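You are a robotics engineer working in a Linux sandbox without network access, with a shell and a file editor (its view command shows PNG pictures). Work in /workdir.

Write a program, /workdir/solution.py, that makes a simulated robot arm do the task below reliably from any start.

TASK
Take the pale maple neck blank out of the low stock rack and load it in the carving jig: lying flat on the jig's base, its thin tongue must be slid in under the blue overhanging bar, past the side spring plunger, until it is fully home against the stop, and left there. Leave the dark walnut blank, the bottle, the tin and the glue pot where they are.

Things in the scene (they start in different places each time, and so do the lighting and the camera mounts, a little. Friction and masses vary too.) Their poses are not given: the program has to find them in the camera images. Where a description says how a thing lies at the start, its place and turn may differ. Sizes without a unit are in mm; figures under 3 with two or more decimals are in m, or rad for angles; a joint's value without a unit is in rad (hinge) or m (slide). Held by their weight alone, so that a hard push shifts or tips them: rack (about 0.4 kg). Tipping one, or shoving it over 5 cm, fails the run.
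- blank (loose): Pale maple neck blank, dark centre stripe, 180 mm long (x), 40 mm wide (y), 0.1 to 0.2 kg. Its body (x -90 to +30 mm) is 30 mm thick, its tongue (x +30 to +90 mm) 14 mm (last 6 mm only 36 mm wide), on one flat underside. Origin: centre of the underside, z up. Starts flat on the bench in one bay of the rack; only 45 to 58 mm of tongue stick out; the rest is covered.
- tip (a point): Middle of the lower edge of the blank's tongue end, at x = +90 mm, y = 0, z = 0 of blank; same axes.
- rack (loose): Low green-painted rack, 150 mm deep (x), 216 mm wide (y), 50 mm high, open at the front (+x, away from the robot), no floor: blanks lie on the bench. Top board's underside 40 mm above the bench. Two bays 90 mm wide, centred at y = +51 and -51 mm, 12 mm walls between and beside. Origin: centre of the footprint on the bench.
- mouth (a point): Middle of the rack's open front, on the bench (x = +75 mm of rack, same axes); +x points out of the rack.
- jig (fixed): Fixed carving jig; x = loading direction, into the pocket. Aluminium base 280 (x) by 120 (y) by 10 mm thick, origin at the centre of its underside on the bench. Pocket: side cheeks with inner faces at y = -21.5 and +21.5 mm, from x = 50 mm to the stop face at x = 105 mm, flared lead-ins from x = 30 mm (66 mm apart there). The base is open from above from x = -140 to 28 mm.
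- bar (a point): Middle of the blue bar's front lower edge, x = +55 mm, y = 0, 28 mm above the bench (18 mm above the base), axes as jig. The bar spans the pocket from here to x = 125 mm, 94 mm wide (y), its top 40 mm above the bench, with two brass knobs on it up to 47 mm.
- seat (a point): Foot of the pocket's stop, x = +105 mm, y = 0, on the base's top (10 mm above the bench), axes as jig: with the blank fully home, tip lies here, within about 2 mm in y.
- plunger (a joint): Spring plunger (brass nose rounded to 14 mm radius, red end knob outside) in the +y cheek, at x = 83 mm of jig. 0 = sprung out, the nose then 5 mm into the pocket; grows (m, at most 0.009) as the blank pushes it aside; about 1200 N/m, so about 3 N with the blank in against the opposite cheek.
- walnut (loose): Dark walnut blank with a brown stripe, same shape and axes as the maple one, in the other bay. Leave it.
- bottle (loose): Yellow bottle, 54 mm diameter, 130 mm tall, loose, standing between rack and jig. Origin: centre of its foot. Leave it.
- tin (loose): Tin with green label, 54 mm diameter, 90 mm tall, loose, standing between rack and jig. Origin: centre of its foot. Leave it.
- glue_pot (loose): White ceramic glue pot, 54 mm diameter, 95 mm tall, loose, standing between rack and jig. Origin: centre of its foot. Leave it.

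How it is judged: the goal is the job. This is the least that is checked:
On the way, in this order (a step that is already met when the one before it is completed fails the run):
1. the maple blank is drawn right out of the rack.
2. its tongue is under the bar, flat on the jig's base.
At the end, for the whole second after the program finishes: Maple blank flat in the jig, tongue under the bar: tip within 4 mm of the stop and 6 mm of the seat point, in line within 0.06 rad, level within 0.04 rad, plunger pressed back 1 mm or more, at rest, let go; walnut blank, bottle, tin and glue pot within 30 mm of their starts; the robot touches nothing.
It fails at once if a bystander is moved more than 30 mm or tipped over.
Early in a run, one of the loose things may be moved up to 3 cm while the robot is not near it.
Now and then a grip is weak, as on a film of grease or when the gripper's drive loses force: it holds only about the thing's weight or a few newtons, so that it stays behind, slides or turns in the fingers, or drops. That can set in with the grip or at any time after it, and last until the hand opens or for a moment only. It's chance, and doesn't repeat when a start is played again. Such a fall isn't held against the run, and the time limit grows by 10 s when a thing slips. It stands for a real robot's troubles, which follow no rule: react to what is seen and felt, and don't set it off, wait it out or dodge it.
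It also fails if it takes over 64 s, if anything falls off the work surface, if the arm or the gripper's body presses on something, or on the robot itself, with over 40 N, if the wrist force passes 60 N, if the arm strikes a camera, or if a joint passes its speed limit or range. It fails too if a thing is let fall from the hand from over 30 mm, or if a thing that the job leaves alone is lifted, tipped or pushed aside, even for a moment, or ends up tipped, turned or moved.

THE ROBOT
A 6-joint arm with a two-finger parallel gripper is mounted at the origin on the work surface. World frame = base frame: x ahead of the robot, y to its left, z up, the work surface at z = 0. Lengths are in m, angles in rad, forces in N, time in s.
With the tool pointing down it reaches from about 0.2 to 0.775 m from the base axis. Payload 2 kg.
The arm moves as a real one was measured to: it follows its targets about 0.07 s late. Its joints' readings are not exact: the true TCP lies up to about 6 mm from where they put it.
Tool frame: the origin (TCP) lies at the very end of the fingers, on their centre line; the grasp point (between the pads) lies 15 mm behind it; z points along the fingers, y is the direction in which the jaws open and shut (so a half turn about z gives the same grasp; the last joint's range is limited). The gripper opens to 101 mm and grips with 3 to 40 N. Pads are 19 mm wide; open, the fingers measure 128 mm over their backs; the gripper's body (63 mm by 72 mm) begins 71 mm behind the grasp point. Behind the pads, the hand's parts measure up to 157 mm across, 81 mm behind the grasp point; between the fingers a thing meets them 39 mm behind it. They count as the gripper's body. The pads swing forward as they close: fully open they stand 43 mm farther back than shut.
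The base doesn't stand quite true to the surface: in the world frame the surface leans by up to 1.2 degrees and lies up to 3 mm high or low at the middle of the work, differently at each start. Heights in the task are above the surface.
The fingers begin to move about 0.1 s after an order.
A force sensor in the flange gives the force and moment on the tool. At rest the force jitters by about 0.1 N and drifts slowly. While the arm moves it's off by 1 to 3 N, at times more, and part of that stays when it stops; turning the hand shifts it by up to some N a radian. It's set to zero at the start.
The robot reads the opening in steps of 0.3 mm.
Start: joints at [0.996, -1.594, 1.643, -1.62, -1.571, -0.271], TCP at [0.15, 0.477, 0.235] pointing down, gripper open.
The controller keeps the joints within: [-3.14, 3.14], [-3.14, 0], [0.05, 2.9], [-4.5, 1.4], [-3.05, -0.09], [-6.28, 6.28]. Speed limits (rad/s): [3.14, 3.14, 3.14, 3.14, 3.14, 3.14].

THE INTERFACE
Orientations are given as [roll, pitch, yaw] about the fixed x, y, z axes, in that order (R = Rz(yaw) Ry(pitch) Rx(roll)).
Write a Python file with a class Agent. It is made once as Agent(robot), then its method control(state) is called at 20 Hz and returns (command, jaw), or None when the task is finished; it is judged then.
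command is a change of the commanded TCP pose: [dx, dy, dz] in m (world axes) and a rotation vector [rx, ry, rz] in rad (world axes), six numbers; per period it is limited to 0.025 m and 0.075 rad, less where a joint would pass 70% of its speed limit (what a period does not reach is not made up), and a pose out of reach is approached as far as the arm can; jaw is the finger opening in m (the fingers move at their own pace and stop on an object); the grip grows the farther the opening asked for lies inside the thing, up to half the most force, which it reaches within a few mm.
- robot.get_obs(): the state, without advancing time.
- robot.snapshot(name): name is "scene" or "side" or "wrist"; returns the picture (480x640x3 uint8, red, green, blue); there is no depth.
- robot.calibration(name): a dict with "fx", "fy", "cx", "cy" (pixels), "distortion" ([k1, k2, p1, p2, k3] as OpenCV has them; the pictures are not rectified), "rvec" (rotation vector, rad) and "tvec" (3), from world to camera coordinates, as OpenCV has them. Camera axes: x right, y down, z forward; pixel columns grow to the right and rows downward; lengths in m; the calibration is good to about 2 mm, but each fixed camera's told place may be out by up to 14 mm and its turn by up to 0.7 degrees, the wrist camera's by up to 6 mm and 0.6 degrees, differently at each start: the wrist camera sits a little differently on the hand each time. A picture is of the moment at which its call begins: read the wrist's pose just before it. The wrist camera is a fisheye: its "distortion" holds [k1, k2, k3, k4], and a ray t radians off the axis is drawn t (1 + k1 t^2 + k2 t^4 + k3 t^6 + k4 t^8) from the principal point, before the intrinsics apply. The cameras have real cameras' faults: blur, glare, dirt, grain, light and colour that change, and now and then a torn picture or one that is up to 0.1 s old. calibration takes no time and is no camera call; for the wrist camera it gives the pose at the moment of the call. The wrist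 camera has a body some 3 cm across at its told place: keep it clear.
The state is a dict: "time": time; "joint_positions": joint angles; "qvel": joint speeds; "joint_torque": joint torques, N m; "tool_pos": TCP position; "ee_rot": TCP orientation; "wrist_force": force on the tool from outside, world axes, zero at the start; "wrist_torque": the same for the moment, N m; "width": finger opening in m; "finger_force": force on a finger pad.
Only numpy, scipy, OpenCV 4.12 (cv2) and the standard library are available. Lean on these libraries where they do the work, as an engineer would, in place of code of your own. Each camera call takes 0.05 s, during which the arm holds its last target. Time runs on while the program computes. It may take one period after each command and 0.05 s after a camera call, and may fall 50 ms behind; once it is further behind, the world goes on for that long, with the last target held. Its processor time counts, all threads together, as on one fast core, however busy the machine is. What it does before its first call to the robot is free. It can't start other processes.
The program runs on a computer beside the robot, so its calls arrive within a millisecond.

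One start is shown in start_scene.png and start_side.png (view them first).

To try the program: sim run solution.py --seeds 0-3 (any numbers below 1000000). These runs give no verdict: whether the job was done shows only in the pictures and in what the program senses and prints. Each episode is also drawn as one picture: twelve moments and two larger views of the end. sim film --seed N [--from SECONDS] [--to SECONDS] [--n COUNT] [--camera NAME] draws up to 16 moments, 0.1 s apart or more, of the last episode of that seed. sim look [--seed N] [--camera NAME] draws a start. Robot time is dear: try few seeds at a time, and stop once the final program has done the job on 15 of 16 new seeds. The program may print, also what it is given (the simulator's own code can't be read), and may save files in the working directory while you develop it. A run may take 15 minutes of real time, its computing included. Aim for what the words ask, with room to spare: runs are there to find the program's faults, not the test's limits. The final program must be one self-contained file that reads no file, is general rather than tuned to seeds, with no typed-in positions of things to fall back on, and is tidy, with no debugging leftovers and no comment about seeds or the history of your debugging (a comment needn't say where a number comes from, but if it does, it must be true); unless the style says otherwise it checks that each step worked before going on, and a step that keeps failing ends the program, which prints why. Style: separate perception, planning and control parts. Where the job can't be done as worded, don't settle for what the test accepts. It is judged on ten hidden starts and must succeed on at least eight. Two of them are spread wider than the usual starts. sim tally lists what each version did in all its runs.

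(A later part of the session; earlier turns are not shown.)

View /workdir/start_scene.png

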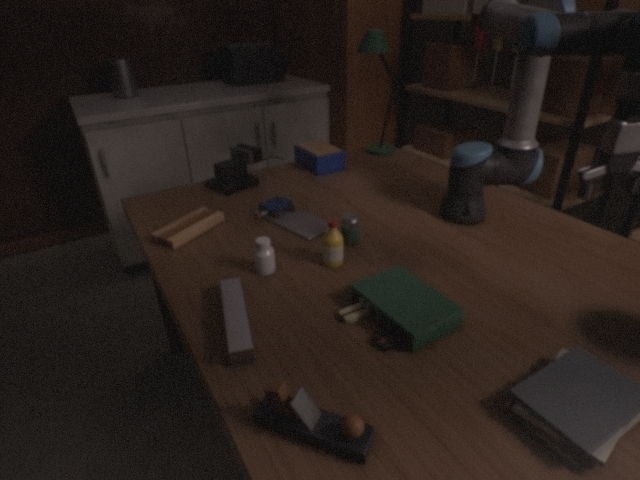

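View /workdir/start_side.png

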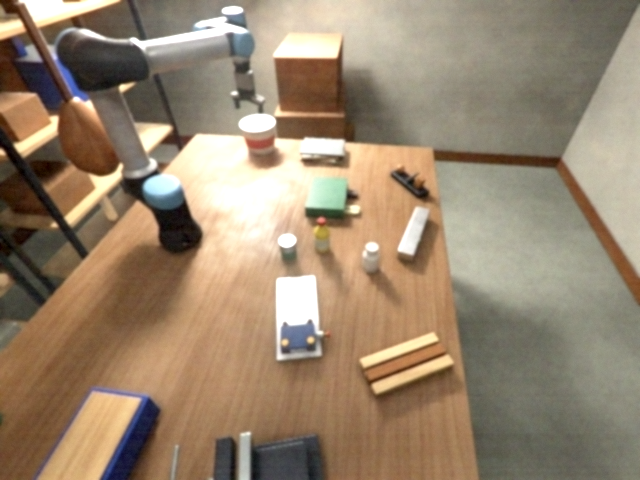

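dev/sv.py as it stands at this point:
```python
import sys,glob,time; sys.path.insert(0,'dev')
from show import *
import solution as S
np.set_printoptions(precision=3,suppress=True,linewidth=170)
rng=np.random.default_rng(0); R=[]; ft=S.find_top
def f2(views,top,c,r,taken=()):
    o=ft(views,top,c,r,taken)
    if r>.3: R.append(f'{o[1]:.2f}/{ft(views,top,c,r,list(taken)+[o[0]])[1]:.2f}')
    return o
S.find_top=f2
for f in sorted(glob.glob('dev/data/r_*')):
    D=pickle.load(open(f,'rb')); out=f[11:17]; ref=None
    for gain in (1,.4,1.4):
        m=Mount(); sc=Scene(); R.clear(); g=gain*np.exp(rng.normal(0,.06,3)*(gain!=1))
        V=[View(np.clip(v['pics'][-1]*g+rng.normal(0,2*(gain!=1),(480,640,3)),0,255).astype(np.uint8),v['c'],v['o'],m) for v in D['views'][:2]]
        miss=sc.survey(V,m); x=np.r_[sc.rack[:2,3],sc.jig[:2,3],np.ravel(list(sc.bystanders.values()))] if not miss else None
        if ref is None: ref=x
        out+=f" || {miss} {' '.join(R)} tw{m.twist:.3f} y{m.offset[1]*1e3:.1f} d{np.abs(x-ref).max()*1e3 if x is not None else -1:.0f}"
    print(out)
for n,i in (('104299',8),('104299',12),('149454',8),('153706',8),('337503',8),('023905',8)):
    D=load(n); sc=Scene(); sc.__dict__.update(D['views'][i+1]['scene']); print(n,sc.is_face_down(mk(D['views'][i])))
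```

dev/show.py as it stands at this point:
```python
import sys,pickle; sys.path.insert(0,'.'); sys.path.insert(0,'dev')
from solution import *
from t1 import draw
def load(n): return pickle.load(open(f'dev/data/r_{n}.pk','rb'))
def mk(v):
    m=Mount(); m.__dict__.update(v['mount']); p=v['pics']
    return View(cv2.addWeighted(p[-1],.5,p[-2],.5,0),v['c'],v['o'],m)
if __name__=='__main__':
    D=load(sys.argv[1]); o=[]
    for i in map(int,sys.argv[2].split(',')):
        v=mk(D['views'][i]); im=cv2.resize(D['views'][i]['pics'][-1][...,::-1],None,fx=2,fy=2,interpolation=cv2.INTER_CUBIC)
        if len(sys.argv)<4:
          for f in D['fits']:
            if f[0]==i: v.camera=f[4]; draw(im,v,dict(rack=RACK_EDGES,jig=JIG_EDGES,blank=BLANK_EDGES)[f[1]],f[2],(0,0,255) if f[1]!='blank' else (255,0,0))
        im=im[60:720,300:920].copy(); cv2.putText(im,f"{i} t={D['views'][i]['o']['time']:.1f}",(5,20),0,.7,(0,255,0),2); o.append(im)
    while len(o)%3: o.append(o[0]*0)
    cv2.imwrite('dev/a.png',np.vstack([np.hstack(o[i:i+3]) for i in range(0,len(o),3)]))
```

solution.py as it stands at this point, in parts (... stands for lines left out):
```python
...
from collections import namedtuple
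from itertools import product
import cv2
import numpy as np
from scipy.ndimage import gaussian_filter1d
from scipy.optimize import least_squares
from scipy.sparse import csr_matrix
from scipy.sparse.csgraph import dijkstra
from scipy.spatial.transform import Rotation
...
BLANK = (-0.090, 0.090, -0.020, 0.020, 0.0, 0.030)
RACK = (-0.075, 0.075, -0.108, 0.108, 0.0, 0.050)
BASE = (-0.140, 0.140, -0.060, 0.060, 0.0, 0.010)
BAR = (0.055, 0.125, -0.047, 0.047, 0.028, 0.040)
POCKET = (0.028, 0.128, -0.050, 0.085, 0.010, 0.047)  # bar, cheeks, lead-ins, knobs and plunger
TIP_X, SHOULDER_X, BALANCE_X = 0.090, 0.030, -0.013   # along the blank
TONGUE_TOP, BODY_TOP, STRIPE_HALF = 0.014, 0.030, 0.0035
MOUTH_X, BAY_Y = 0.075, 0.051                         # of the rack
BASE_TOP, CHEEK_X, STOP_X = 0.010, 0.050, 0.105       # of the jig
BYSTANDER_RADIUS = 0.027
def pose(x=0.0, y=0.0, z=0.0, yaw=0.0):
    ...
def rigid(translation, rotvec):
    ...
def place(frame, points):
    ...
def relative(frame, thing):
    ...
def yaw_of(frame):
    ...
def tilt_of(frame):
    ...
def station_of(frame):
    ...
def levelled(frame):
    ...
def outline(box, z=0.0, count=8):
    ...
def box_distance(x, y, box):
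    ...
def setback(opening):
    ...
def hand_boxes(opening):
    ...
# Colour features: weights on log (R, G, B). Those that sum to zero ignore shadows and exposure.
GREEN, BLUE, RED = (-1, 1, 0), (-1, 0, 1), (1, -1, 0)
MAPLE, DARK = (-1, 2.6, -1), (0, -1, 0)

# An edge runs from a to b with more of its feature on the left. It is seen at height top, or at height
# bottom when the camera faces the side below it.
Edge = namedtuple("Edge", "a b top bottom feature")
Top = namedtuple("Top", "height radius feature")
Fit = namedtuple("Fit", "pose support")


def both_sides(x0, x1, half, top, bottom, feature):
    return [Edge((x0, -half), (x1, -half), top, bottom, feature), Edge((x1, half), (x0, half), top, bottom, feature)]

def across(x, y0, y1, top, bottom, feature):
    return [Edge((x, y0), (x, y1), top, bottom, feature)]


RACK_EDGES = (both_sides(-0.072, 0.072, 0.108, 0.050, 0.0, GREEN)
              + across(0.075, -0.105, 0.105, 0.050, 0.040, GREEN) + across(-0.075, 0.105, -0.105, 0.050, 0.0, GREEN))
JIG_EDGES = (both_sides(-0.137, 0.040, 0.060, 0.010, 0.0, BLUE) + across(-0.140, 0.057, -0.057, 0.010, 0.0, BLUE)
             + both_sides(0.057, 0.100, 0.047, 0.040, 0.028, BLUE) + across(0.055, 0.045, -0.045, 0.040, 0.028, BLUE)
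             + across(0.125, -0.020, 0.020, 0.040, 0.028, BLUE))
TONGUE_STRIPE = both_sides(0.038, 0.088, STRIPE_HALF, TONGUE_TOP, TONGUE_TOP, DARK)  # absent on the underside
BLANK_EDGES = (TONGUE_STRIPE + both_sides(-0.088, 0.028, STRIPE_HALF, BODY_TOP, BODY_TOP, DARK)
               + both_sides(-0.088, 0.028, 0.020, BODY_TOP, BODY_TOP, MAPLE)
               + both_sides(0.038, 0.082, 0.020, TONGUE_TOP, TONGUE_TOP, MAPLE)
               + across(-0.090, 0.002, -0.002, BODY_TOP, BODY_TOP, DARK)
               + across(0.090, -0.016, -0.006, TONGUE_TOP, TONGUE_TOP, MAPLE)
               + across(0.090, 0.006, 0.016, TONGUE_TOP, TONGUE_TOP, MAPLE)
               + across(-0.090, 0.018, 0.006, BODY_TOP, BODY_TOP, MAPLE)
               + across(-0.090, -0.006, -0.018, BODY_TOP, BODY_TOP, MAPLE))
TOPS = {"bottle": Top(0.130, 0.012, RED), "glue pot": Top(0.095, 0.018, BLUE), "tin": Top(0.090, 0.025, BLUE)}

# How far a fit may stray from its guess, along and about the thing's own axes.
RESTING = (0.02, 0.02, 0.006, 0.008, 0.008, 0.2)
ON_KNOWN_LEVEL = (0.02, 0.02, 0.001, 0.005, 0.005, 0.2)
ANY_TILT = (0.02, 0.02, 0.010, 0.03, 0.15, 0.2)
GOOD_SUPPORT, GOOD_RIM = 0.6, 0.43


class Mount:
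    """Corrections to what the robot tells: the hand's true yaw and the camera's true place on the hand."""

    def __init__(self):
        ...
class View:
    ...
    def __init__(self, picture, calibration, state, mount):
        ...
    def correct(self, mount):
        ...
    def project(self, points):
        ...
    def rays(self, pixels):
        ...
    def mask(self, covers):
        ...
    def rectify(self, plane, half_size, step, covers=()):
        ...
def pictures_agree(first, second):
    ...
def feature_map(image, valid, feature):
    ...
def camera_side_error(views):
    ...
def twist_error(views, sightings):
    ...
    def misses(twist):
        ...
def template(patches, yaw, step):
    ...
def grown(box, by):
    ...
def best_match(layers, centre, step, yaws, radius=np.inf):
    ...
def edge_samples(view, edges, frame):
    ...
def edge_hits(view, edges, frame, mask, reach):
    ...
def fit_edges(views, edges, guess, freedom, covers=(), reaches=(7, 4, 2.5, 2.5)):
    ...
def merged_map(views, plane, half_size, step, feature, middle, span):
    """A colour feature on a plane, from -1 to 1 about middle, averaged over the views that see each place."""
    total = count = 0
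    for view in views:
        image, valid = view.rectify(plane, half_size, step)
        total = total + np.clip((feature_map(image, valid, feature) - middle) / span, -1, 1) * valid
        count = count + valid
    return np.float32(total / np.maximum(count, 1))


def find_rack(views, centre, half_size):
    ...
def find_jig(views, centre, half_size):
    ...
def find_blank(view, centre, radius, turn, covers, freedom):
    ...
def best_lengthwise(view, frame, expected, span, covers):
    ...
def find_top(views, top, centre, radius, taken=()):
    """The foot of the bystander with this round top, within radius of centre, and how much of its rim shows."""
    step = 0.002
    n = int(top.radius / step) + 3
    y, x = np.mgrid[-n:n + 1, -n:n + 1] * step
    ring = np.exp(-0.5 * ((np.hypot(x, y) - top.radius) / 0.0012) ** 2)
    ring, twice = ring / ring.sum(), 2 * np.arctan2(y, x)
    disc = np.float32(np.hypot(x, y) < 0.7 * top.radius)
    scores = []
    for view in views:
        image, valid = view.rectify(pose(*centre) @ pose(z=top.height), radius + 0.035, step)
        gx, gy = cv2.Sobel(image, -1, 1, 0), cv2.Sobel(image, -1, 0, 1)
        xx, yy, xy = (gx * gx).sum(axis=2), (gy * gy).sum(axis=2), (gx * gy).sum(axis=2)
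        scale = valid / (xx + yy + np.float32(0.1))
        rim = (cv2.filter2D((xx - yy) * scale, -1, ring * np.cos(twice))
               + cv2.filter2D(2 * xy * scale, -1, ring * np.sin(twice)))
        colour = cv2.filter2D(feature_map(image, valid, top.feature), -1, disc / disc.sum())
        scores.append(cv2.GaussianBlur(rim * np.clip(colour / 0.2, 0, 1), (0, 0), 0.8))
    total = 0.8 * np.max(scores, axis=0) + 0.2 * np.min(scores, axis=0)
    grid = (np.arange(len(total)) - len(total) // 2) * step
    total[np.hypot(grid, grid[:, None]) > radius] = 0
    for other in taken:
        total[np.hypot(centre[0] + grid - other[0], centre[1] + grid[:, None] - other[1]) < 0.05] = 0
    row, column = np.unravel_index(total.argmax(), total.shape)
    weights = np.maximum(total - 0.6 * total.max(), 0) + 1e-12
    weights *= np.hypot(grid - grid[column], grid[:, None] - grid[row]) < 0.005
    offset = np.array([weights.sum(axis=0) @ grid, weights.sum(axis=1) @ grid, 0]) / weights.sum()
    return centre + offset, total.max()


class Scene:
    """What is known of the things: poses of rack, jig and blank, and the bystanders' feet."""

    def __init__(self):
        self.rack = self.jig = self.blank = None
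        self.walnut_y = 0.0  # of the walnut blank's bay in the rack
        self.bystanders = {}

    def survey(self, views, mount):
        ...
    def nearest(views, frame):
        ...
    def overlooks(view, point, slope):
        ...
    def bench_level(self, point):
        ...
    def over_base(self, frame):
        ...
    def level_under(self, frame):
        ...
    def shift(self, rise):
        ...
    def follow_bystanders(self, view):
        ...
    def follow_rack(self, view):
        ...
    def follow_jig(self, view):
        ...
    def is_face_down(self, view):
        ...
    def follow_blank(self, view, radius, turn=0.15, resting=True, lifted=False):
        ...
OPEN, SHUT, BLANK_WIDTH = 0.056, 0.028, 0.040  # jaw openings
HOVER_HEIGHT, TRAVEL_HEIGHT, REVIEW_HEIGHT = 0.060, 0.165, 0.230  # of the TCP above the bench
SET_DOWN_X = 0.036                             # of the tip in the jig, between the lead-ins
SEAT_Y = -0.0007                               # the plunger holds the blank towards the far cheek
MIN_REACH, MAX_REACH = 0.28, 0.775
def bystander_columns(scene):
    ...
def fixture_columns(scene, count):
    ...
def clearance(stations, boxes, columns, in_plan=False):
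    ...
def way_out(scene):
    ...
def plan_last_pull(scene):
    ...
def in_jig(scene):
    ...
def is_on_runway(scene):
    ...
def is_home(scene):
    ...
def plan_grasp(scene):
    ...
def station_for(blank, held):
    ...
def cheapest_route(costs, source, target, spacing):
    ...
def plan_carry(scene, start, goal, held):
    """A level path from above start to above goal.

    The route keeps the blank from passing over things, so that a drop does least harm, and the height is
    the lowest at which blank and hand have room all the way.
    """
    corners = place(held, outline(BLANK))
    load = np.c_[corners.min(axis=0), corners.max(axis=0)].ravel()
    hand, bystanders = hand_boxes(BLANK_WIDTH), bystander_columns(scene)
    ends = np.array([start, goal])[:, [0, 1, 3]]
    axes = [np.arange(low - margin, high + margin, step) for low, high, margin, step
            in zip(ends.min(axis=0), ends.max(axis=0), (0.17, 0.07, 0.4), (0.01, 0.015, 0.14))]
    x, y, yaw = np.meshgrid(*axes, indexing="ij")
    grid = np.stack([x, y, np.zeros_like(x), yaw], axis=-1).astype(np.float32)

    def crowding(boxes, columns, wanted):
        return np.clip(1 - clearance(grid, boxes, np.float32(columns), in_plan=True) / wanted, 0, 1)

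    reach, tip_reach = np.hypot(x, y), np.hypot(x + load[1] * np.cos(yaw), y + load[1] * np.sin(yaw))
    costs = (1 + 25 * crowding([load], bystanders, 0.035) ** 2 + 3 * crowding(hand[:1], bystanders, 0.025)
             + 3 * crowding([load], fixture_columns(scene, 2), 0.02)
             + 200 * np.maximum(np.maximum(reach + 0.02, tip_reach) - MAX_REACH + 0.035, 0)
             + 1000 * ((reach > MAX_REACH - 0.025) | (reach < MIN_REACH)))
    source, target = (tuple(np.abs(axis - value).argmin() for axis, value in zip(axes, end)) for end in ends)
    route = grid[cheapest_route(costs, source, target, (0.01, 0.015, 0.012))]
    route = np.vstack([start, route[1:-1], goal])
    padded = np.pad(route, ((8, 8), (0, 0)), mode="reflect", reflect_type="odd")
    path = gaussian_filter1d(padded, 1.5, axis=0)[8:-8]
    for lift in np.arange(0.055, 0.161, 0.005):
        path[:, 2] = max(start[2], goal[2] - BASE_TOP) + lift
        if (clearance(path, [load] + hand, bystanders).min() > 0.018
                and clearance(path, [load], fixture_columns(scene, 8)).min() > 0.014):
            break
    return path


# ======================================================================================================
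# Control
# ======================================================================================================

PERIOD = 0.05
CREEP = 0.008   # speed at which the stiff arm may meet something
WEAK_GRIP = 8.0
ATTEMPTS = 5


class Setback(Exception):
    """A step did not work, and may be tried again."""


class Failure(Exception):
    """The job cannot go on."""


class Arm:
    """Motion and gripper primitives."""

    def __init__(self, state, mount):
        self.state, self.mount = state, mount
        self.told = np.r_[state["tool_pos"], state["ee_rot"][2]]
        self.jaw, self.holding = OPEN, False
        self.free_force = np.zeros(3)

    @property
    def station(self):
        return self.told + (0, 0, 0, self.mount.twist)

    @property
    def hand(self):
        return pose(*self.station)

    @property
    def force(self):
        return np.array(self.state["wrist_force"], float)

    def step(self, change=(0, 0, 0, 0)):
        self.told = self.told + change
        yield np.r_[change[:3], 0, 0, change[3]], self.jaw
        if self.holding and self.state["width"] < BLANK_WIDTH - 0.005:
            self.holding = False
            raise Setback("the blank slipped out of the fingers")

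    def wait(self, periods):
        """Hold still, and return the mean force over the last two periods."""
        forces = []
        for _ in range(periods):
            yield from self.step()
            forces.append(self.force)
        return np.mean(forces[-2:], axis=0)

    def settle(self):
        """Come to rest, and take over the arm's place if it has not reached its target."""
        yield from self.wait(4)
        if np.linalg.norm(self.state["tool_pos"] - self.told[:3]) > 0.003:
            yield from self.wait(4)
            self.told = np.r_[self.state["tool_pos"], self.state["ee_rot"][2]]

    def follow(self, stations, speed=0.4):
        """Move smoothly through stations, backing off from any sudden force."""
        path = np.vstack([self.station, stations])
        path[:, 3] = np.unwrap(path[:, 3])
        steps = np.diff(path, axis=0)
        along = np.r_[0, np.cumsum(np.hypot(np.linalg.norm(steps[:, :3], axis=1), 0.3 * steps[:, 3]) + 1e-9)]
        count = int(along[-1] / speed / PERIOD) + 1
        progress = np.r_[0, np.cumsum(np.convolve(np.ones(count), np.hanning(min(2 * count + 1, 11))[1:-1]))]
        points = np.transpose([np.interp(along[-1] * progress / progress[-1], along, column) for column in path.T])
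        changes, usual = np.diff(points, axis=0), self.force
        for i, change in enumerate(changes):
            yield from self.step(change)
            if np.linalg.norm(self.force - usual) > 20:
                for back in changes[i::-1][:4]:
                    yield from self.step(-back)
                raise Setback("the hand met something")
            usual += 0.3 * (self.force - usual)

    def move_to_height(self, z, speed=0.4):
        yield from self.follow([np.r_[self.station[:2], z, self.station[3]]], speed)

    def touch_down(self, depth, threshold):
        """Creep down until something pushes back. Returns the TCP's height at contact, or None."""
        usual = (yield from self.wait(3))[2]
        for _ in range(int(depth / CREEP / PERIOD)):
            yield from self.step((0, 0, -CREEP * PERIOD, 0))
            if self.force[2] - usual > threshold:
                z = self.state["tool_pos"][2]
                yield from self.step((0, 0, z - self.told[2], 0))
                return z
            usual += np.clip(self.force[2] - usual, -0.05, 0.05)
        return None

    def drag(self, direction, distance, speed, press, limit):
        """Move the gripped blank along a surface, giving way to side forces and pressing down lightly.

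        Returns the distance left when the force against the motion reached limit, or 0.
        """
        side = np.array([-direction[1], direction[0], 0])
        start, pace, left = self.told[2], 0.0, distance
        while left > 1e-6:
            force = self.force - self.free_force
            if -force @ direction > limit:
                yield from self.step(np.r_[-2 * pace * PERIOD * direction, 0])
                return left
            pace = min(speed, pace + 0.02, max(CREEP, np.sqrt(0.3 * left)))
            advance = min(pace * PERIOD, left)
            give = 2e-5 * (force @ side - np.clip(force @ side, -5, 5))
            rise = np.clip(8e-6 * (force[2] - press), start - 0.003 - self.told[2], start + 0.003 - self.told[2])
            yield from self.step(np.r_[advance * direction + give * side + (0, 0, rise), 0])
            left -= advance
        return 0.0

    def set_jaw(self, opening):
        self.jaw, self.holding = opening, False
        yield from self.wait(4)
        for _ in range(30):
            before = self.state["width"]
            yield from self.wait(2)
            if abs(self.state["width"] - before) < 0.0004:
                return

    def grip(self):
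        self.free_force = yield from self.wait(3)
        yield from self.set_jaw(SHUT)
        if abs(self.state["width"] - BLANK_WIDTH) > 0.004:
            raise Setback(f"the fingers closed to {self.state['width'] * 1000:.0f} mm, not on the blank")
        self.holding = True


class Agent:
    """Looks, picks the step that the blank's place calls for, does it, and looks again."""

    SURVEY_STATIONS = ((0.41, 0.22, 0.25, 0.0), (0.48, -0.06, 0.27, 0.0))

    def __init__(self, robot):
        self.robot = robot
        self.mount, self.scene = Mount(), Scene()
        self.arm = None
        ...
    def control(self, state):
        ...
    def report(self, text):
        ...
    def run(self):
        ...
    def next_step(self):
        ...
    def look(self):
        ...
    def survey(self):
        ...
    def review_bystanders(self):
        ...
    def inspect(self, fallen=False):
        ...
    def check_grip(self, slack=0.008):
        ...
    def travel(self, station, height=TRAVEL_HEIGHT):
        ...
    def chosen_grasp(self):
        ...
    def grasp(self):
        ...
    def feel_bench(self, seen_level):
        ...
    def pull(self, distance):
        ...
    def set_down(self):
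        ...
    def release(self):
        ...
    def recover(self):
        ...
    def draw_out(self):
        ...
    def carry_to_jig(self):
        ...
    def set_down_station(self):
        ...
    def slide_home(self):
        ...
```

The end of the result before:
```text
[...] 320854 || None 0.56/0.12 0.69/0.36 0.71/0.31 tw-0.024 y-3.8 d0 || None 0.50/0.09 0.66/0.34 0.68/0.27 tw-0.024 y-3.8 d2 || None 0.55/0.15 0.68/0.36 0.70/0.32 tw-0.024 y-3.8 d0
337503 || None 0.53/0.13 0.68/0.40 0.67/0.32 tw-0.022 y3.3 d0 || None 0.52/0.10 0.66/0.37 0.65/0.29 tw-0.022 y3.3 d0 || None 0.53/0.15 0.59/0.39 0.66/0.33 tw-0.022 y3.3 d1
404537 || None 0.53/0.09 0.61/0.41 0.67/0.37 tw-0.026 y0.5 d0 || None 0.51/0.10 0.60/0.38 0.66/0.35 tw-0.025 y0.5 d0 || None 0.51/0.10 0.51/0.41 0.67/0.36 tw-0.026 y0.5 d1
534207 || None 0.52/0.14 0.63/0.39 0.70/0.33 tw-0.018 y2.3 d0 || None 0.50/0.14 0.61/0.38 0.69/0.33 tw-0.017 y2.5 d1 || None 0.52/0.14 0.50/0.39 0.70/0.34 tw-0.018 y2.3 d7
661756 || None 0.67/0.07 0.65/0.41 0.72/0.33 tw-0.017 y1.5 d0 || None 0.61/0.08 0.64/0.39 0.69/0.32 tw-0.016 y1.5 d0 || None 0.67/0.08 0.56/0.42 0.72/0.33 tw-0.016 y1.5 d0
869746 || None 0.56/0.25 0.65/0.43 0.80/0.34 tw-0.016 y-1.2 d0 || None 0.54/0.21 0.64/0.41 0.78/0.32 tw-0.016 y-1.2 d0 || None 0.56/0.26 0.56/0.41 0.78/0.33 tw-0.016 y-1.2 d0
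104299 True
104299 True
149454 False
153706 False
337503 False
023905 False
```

```bash
cd /workdir; python3 - <<'E'
s=open('solution.py').read()
def rep(a,b):
    global s
    assert s.count(a)==1,a
    s=s.replace(a,b)
rep('Top = namedtuple("Top", "height radius feature")','Top = namedtuple("Top", "height radius feature good_rim")')
rep('TOPS = {"bottle": Top(0.130, 0.012, RED), "glue pot": Top(0.095, 0.018, BLUE), "tin": Top(0.090, 0.025, BLUE)}',
'''TOPS = {"bottle": Top(0.130, 0.012, RED, 0.33), "tin": Top(0.090, 0.025, BLUE, 0.47),
        "glue pot": Top(0.095, 0.018, BLUE, 0.43)}''')
rep("GOOD_SUPPORT, GOOD_RIM = 0.6, 0.43","GOOD_SUPPORT = 0.6")
s=s.replace("GOOD_RIM","top.good_rim")
open('solution.py','w').write(s)
E
OMP_NUM_THREADS=1 python3 dev/sv.py | head -15
```

```text
023905 || glue pot 0.53/0.09 0.71/0.32 0.37/0.37 tw0.000 y2.8 d-1 || glue pot 0.49/0.08 0.68/0.29 0.36/0.31 tw0.000 y2.8 d-1 || glue pot 0.52/0.09 0.71/0.29 0.37/0.34 tw0.000 y2.8 d-1
045975 || None 0.59/0.10 0.69/0.53 0.63/0.45 tw-0.028 y-1.2 d0 || None 0.56/0.11 0.64/0.50 0.60/0.41 tw-0.027 y-1.0 d1 || None 0.59/0.11 0.69/0.53 0.63/0.45 tw-0.027 y-1.2 d0
104299 || None 0.62/0.07 0.70/0.53 0.65/0.42 tw-0.021 y1.8 d0 || None 0.56/0.07 0.67/0.51 0.63/0.41 tw-0.020 y1.8 d0 || None 0.59/0.11 0.70/0.50 0.59/0.39 tw-0.021 y1.8 d0
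145841 || None 0.63/0.08 0.71/0.38 0.61/0.44 tw-0.021 y2.3 d0 || None 0.60/0.09 0.69/0.36 0.58/0.43 tw-0.022 y2.3 d0 || None 0.56/0.22 0.64/0.34 0.50/0.41 tw-0.021 y2.3 d1
149454 || None 0.55/0.27 0.73/0.45 0.68/0.33 tw-0.019 y-5.2 d0 || None 0.53/0.27 0.71/0.43 0.66/0.32 tw-0.018 y-5.2 d0 || None 0.54/0.27 0.69/0.42 0.55/0.33 tw-0.019 y-5.2 d1
153706 || None 0.67/0.13 0.76/0.51 0.68/0.36 tw-0.015 y-0.5 d0 || None 0.59/0.12 0.72/0.45 0.65/0.33 tw-0.016 y-0.5 d0 || None 0.66/0.14 0.76/0.50 0.68/0.36 tw-0.016 y-0.5 d0
276111 || glue pot 0.47/0.21 0.64/0.63 0.38/0.37 tw0.000 y1.5 d-1 || glue pot 0.44/0.19 0.62/0.61 0.36/0.33 tw0.000 y1.5 d-1 || glue pot 0.47/0.27 0.64/0.63 0.38/0.37 tw0.000 y1.5 d-1
282952 || None 0.64/0.17 0.73/0.53 0.60/0.42 tw-0.020 y0.5 d0 || None 0.56/0.11 0.71/0.50 0.58/0.39 tw-0.021 y0.5 d0 || None 0.63/0.18 0.74/0.53 0.60/0.42 tw-0.020 y0.5 d0
285360 || None 0.57/0.13 0.68/0.36 0.61/0.39 tw-0.024 y-3.0 d0 || None 0.54/0.09 0.67/0.35 0.60/0.38 tw-0.023 y-3.0 d1 || None 0.57/0.18 0.69/0.39 0.53/0.42 tw-0.023 y-3.0 d0
320854 || None 0.56/0.12 0.71/0.31 0.69/0.35 tw-0.024 y-3.8 d0 || None 0.50/0.09 0.68/0.27 0.66/0.33 tw-0.024 y-3.8 d2 || None 0.55/0.15 0.70/0.32 0.68/0.34 tw-0.024 y-3.8 d0
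337503 || None 0.53/0.13 0.67/0.48 0.68/0.36 tw-0.022 y3.3 d0 || None 0.52/0.10 0.65/0.45 0.66/0.34 tw-0.022 y3.3 d0 || None 0.53/0.15 0.66/0.46 0.59/0.39 tw-0.022 y3.3 d1
404537 || None 0.53/0.09 0.67/0.55 0.61/0.41 tw-0.026 y0.5 d0 || None 0.51/0.10 0.66/0.52 0.60/0.38 tw-0.025 y0.5 d0 || None 0.51/0.10 0.67/0.51 0.51/0.41 tw-0.026 y0.5 d1
534207 || None 0.52/0.14 0.70/0.61 0.63/0.39 tw-0.018 y2.3 d0 || None 0.50/0.14 0.69/0.59 0.61/0.38 tw-0.017 y2.5 d1 || None 0.52/0.14 0.70/0.60 0.50/0.39 tw-0.018 y2.3 d7
661756 || None 0.67/0.07 0.72/0.62 0.65/0.41 tw-0.017 y1.5 d0 || None 0.61/0.08 0.69/0.58 0.64/0.39 tw-0.016 y1.5 d0 || None 0.67/0.08 0.72/0.61 0.56/0.42 tw-0.016 y1.5 d0
869746 || None 0.56/0.25 0.80/0.34 0.65/0.43 tw-0.016 y-1.2 d0 || None 0.54/0.21 0.78/0.33 0.64/0.41 tw-0.016 y-1.2 d0 || None 0.56/0.26 0.78/0.33 0.56/0.41 tw-0.016 y-1.2 d0
```

```bash
cd /workdir; python3 - <<'E'
s=open('solution.py').read()
a=s.index('TOPS = {'); b=s.index('\n\n# How far a fit')
s=s[:a]+'''TOPS = {"bottle": Top(0.130, 0.012, RED, 0.33), "glue pot": Top(0.095, 0.018, BLUE, 0.45),
        "tin": Top(0.090, 0.025, BLUE, 0.45)}'''+s[b:]
open('solution.py','w').write(s)
import sys; sys.path.insert(0,'dev')
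from show import *
o=[]
for n in('045975','145841','104299','869746','023905'):
    D=load(n); V=[]
    for i in (0,1):
        v=dict(D['views'][i]); v['mount']=D['views'][2]['mount']; V.append(mk(v))
    sc=D['views'][2]['scene']; c=np.r_[.494,(sc['rack'][1:3,3]+sc['jig'][1:3,3])/2]; top=TOPS['glue pot']
    tk=[sc['bystanders']['bottle']]; row=[]
    for k in range(3):
        p,r=find_top(V,top,c,.36,tk); tk.append(p); print(n,p.round(3),r)
        for w in V: row.append(cv2.resize(np.clip(np.exp(w.rectify(pose(*p)@pose(z=.095),.06,.001)[0])-8,0,255).astype(np.uint8),(200,200))[...,::-1])
    o.append(np.hstack(row))
cv2.imwrite('dev/a.png',np.vstack(o))
E
```

View /workdir/dev/a.png

```text
045975 [ 0.409 -0.004 -0.002] 0.7112115
045975 [ 0.565  0.205 -0.002] 0.43584892
045975 [ 0.566  0.152 -0.002] 0.41300368
145841 [0.689 0.034 0.   ] 0.667254
145841 [ 0.465 -0.026  0.   ] 0.43175882
145841 [0.512 0.198 0.   ] 0.41369584
104299 [ 0.414  0.026 -0.005] 0.7014819
104299 [ 0.626  0.019 -0.005] 0.4106852
104299 [ 0.456 -0.319 -0.005] 0.35817704
869746 [ 0.692 -0.041 -0.001] 0.7407496
869746 [ 0.648  0.017 -0.001] 0.42457068
869746 [ 0.441  0.039 -0.001] 0.39412567
023905 [ 0.835 -0.082 -0.003] 0.37021822
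023905 [ 0.408  0.038 -0.003] 0.36004743
023905 [ 0.595  0.104 -0.003] 0.3580149
```

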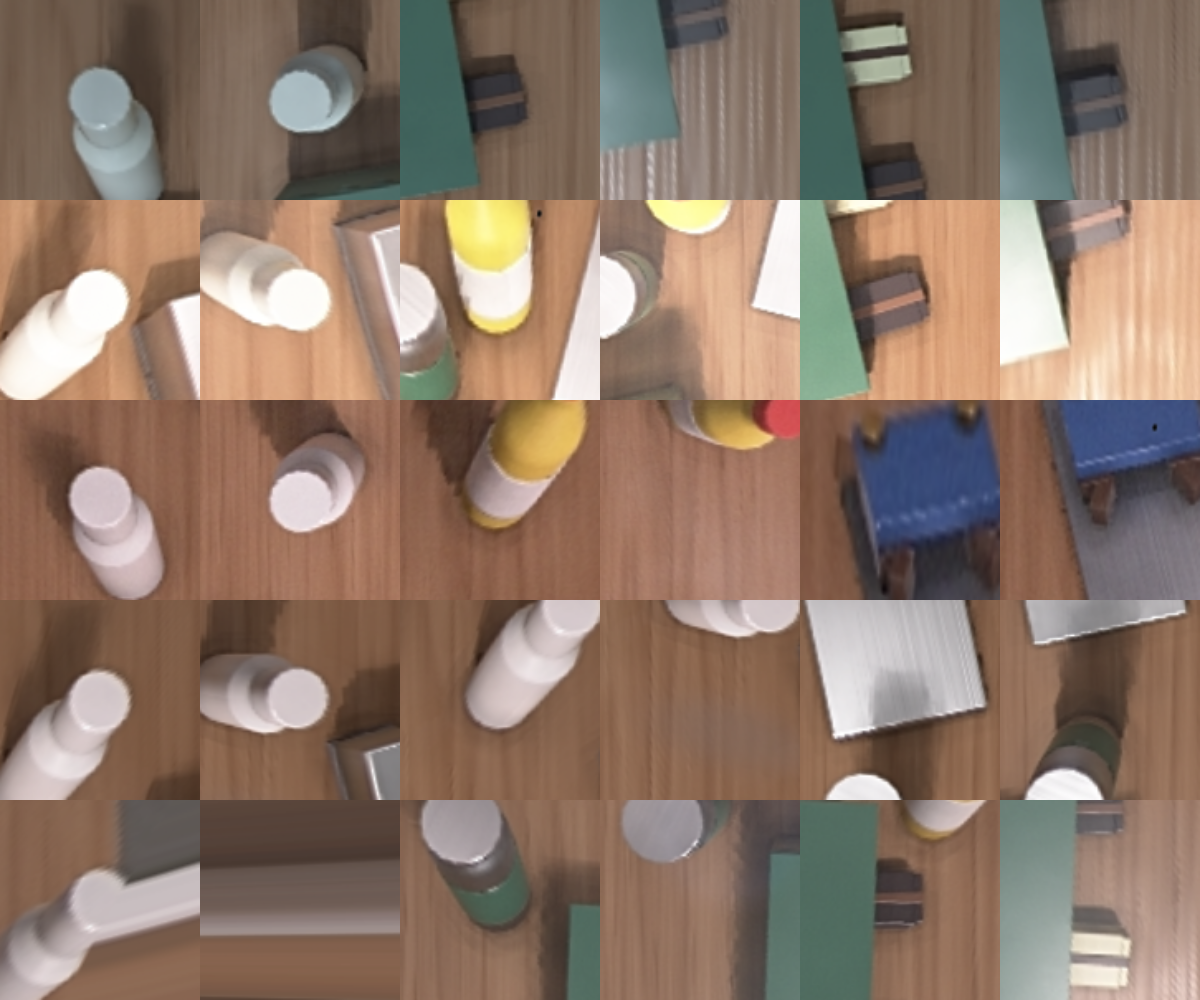

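```bash
cd /workdir; python3 - <<'E'
s=open('solution.py').read()
def rep(a,b):
    global s
    assert s.count(a)==1,a
    s=s.replace(a,b)
rep("    scores = []\n","    total = count = 0\n")
rep('''        scores.append(cv2.GaussianBlur(rim * np.clip(colour / 0.2, 0, 1), (0, 0), 0.8))
    total = 0.8 * np.max(scores, axis=0) + 0.2 * np.min(scores, axis=0)
''','''        score = cv2.dilate(cv2.GaussianBlur(rim * np.clip(colour / 0.2, 0, 1), (0, 0), 0.7), np.ones((3, 3)))
        in_sight = cv2.filter2D(np.float32(valid), -1, ring) > 0.8
        total, count = total + score * in_sight, count + in_sight
    total = total / np.maximum(count, 0.6 * len(views))
''')
rep("(0.48, -0.06, 0.27, 0.0)","(0.51, -0.06, 0.28, 0.0)")
rep("BLUE, 0.45),\n","BLUE, 0.44),\n"); rep("BLUE, 0.45)}","BLUE, 0.44)}")
open('solution.py','w').write(s)
E
OMP_NUM_THREADS=1 python3 dev/sv.py | head -15; sim run dev/rec.py --seeds 9,16-18
```

```text
023905 || glue pot 0.63/0.06 0.35/0.34 tw0.000 y2.8 d-1 || glue pot 0.59/0.07 0.34/0.33 tw0.000 y2.8 d-1 || glue pot 0.63/0.06 0.34/0.31 tw0.000 y2.8 d-1
045975 || None 0.67/0.07 0.68/0.35 0.74/0.30 tw-0.028 y-1.2 d0 || None 0.63/0.09 0.65/0.35 0.67/0.24 tw-0.028 y-1.0 d0 || None 0.66/0.08 0.68/0.35 0.73/0.30 tw-0.028 y-1.2 d0
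104299 || None 0.67/0.05 0.72/0.37 0.78/0.25 tw-0.021 y1.8 d0 || None 0.60/0.05 0.71/0.33 0.75/0.24 tw-0.020 y1.8 d0 || None 0.65/0.08 0.65/0.37 0.78/0.25 tw-0.021 y1.8 d1
145841 || None 0.66/0.09 0.67/0.36 0.76/0.28 tw-0.021 y2.3 d0 || None 0.63/0.10 0.66/0.36 0.75/0.25 tw-0.021 y2.3 d0 || None 0.59/0.20 0.55/0.32 0.69/0.25 tw-0.021 y2.3 d1
149454 || None 0.59/0.30 0.78/0.36 0.79/0.27 tw-0.019 y-5.2 d0 || None 0.57/0.30 0.76/0.35 0.77/0.25 tw-0.018 y-5.2 d0 || None 0.56/0.30 0.63/0.35 0.76/0.26 tw-0.019 y-5.2 d1
153706 || None 0.72/0.11 0.74/0.39 0.78/0.30 tw-0.014 y-0.5 d0 || None 0.68/0.12 0.72/0.36 0.72/0.25 tw-0.015 y-0.5 d0 || None 0.72/0.11 0.75/0.38 0.77/0.30 tw-0.015 y-0.5 d0
276111 || None 0.54/0.23 0.68/0.39 0.72/0.24 tw-0.016 y1.5 d0 || None 0.52/0.21 0.65/0.37 0.70/0.22 tw-0.016 y1.5 d1 || None 0.54/0.29 0.69/0.39 0.72/0.25 tw-0.017 y1.5 d1
282952 || None 0.68/0.12 0.67/0.36 0.75/0.27 tw-0.020 y0.5 d0 || None 0.61/0.08 0.65/0.37 0.73/0.24 tw-0.021 y0.5 d1 || None 0.67/0.13 0.66/0.36 0.75/0.27 tw-0.020 y0.5 d0
285360 || None 0.64/0.09 0.72/0.35 0.75/0.32 tw-0.023 y-3.0 d0 || None 0.59/0.07 0.71/0.34 0.74/0.29 tw-0.022 y-3.0 d1 || None 0.61/0.13 0.61/0.34 0.75/0.40 tw-0.023 y-3.0 d1
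320854 || None 0.63/0.13 0.79/0.38 0.78/0.27 tw-0.024 y-3.8 d0 || None 0.58/0.07 0.78/0.35 0.76/0.26 tw-0.024 y-3.8 d2 || None 0.63/0.16 0.79/0.38 0.78/0.26 tw-0.026 y-3.8 d1
337503 || None 0.58/0.09 0.74/0.36 0.74/0.24 tw-0.022 y3.3 d0 || None 0.57/0.09 0.72/0.34 0.71/0.25 tw-0.022 y3.3 d0 || None 0.59/0.10 0.65/0.36 0.76/0.24 tw-0.023 y3.3 d2
404537 || None 0.61/0.08 0.69/0.36 0.74/0.26 tw-0.027 y0.5 d0 || None 0.58/0.10 0.67/0.35 0.72/0.23 tw-0.027 y0.5 d0 || None 0.57/0.09 0.57/0.35 0.73/0.31 tw-0.027 y0.5 d0
534207 || None 0.64/0.14 0.66/0.37 0.76/0.30 tw-0.017 y2.3 d0 || None 0.60/0.10 0.65/0.36 0.75/0.28 tw-0.018 y2.5 d1 || None 0.63/0.14 0.50/0.35 0.76/0.30 tw-0.018 y2.3 d7
661756 || None 0.71/0.06 0.72/0.37 0.80/0.29 tw-0.017 y1.5 d0 || None 0.65/0.09 0.71/0.34 0.77/0.25 tw-0.017 y1.5 d0 || None 0.71/0.06 0.61/0.36 0.80/0.29 tw-0.017 y1.5 d0
869746 || None 0.67/0.27 0.75/0.39 0.87/0.36 tw-0.015 y-1.2 d0 || None 0.63/0.23 0.74/0.38 0.86/0.32 tw-0.015 y-1.2 d1 || None 0.66/0.28 0.66/0.35 0.85/0.36 tw-0.016 y-1.2 d1
seed 9: ran (40.42 s, 1.07 s of it while the program computed)
  peaks (forces smoothed over 0.04 s; joint_speed as a share of its limit): {'wrist_N': 16.07, 'joint_speed': 0.37}
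  printed:
    REC 686242
      5.4 s  draw_out
     13.7 s  carry_to_jig
     32.9 s  slide_home
     38.9 s  done: the tip is seen -0.1 mm from the stop
    mount -0.0143474943692365 [ 0.      0.0027 -0.0031] pics [2, 2, 2, 2, 2, 2, 2, 2, 2, 2, 2, 2, 2]
    final (array([ 0.1051, -0.0012,  0.0097]), np.float64(-0.007544794716556194))
    0r0.66 0j0.80 0r1.00 1r0.95 0j1.00 1j1.00 0r1.00 1j1.00 2r0.95 2b1.00 2b1.00 3b0.96 3b0.98 4r0.84 4b1.00 4b1.00 5j1.00 6b1.00 6b1.00 7b1.00 7b1.00 8b1.00 8b1.00 9b0.96 9b0.79 9j0.94 10j0.78 10b1.00 10b0.99 11b0.99 11b1.00 11j0.78 12j1.00 12b0.94 12b0.94
seed 16: ran (39.47 s, 1.02 s of it while the program computed)
  peaks (forces smoothed over 0.04 s; joint_speed as a share of its limit): {'wrist_N': 19.17, 'joint_speed': 0.36}
  printed:
    REC 534690
      5.9 s  draw_out
     14.4 s  carry_to_jig
     31.9 s  slide_home
     38.0 s  done: the tip is seen -1.0 mm from the stop
    mount -0.017271280192308475 [ 0.     -0.0005 -0.0039] pics [2, 2, 2, 2, 2, 2, 2, 2, 2, 2, 2, 2, 2]
    final (array([ 0.106 , -0.0014,  0.0105]), np.float64(-0.00484021312181859))
    0r0.84 0j0.71 0r0.93 1r0.91 0j1.00 1j1.00 0r0.93 1j1.00 2r0.94 2b1.00 2b1.00 3b0.98 3b0.98 4r0.93 4b1.00 4b1.00 5j1.00 6b1.00 6b1.00 7b1.00 7b1.00 8b1.00 8b1.00 9b0.93 9b0.93 9j0.93 10j0.99 10b0.79 10b0.90 11b0.82 11b0.96 11j0.99 12j1.00 12b1.00 12b1.00
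seed 17: ran (36.88 s, 1.13 s of it while the program computed)
  peaks (forces smoothed over 0.04 s; joint_speed as a share of its limit): {'wrist_N': 19.94, 'joint_speed': 0.29}
  printed:
    REC 174439
      5.6 s  draw_out
     14.1 s  carry_to_jig
     29.2 s  slide_home
     35.4 s  done: the tip is seen 1.8 mm from the stop
    mount -0.012600942011917136 [ 0.     -0.0008 -0.0032] pics [2, 2, 2, 2, 2, 2, 2, 2, 2, 2, 2, 2, 2]
    final (array([ 0.1032, -0.0016,  0.0103]), np.float64(-0.00498870784959951))
    0r0.72 0j0.83 0r1.00 1r0.97 0j0.95 1j0.99 0r1.00 1j0.99 2r1.00 2b1.00 2b1.00 3b0.96 3b1.00 4r0.75 4r0.74 4b1.00 4b1.00 5j1.00 6b1.00 6b1.00 7b1.00 7b1.00 8b0.99 8b0.98 9b0.85 9b0.86 9j0.93 10j0.97 10b0.97 10b0.95 11b1.00 11b1.00 11j1.00 12j1.00 12b0.95 12b0.95
seed 18: ran (37.37 s, 1.02 s of it while the program computed)
  peaks (forces smoothed over 0.04 s; joint_speed as a share of its limit): {'wrist_N': 21.02, 'joint_speed': 0.32}
  printed:
    REC 583072
      5.6 s  draw_out
     13.9 s  carry_to_jig
     29.7 s  slide_home
     35.9 s  done: the tip is seen -0.0 mm from the stop
    mount -0.0138988833280388 [ 0.      0.0015 -0.0045] pics [2, 2, 2, 2, 2, 2, 2, 2, 2, 2, 2, 2, 2]
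    final (array([ 0.105 , -0.0017,  0.0107]), np.float64(-0.003792511447860819))
    0r0.73 0j0.81 0r0.99 1r0.87 0j1.00 1j1.00 0r0.99 1j1.00 2r0.92 2b1.00 2b1.00 3b0.98 3b0.98 4r0.82 4b1.00 4b1.00 5j1.00 6b1.00 6b1.00 7b1.00 7b1.00 8b1.00 8b1.00 9b0.93 9b0.93 9j0.93 10j1.00 10b1.00 10b0.96 11b1.00 11b1.00 11j1.00 12j1.00 12b1.00 12b1.00
seed 9 drawn, picture: /workdir/pics/film_24_9.png
seed 16 drawn, picture: /workdir/pics/film_24_16.png
seed 17 drawn, picture: /workdir/pics/film_24_17.png
seed 18 drawn, picture: /workdir/pics/film_24_18.png
4 run
```

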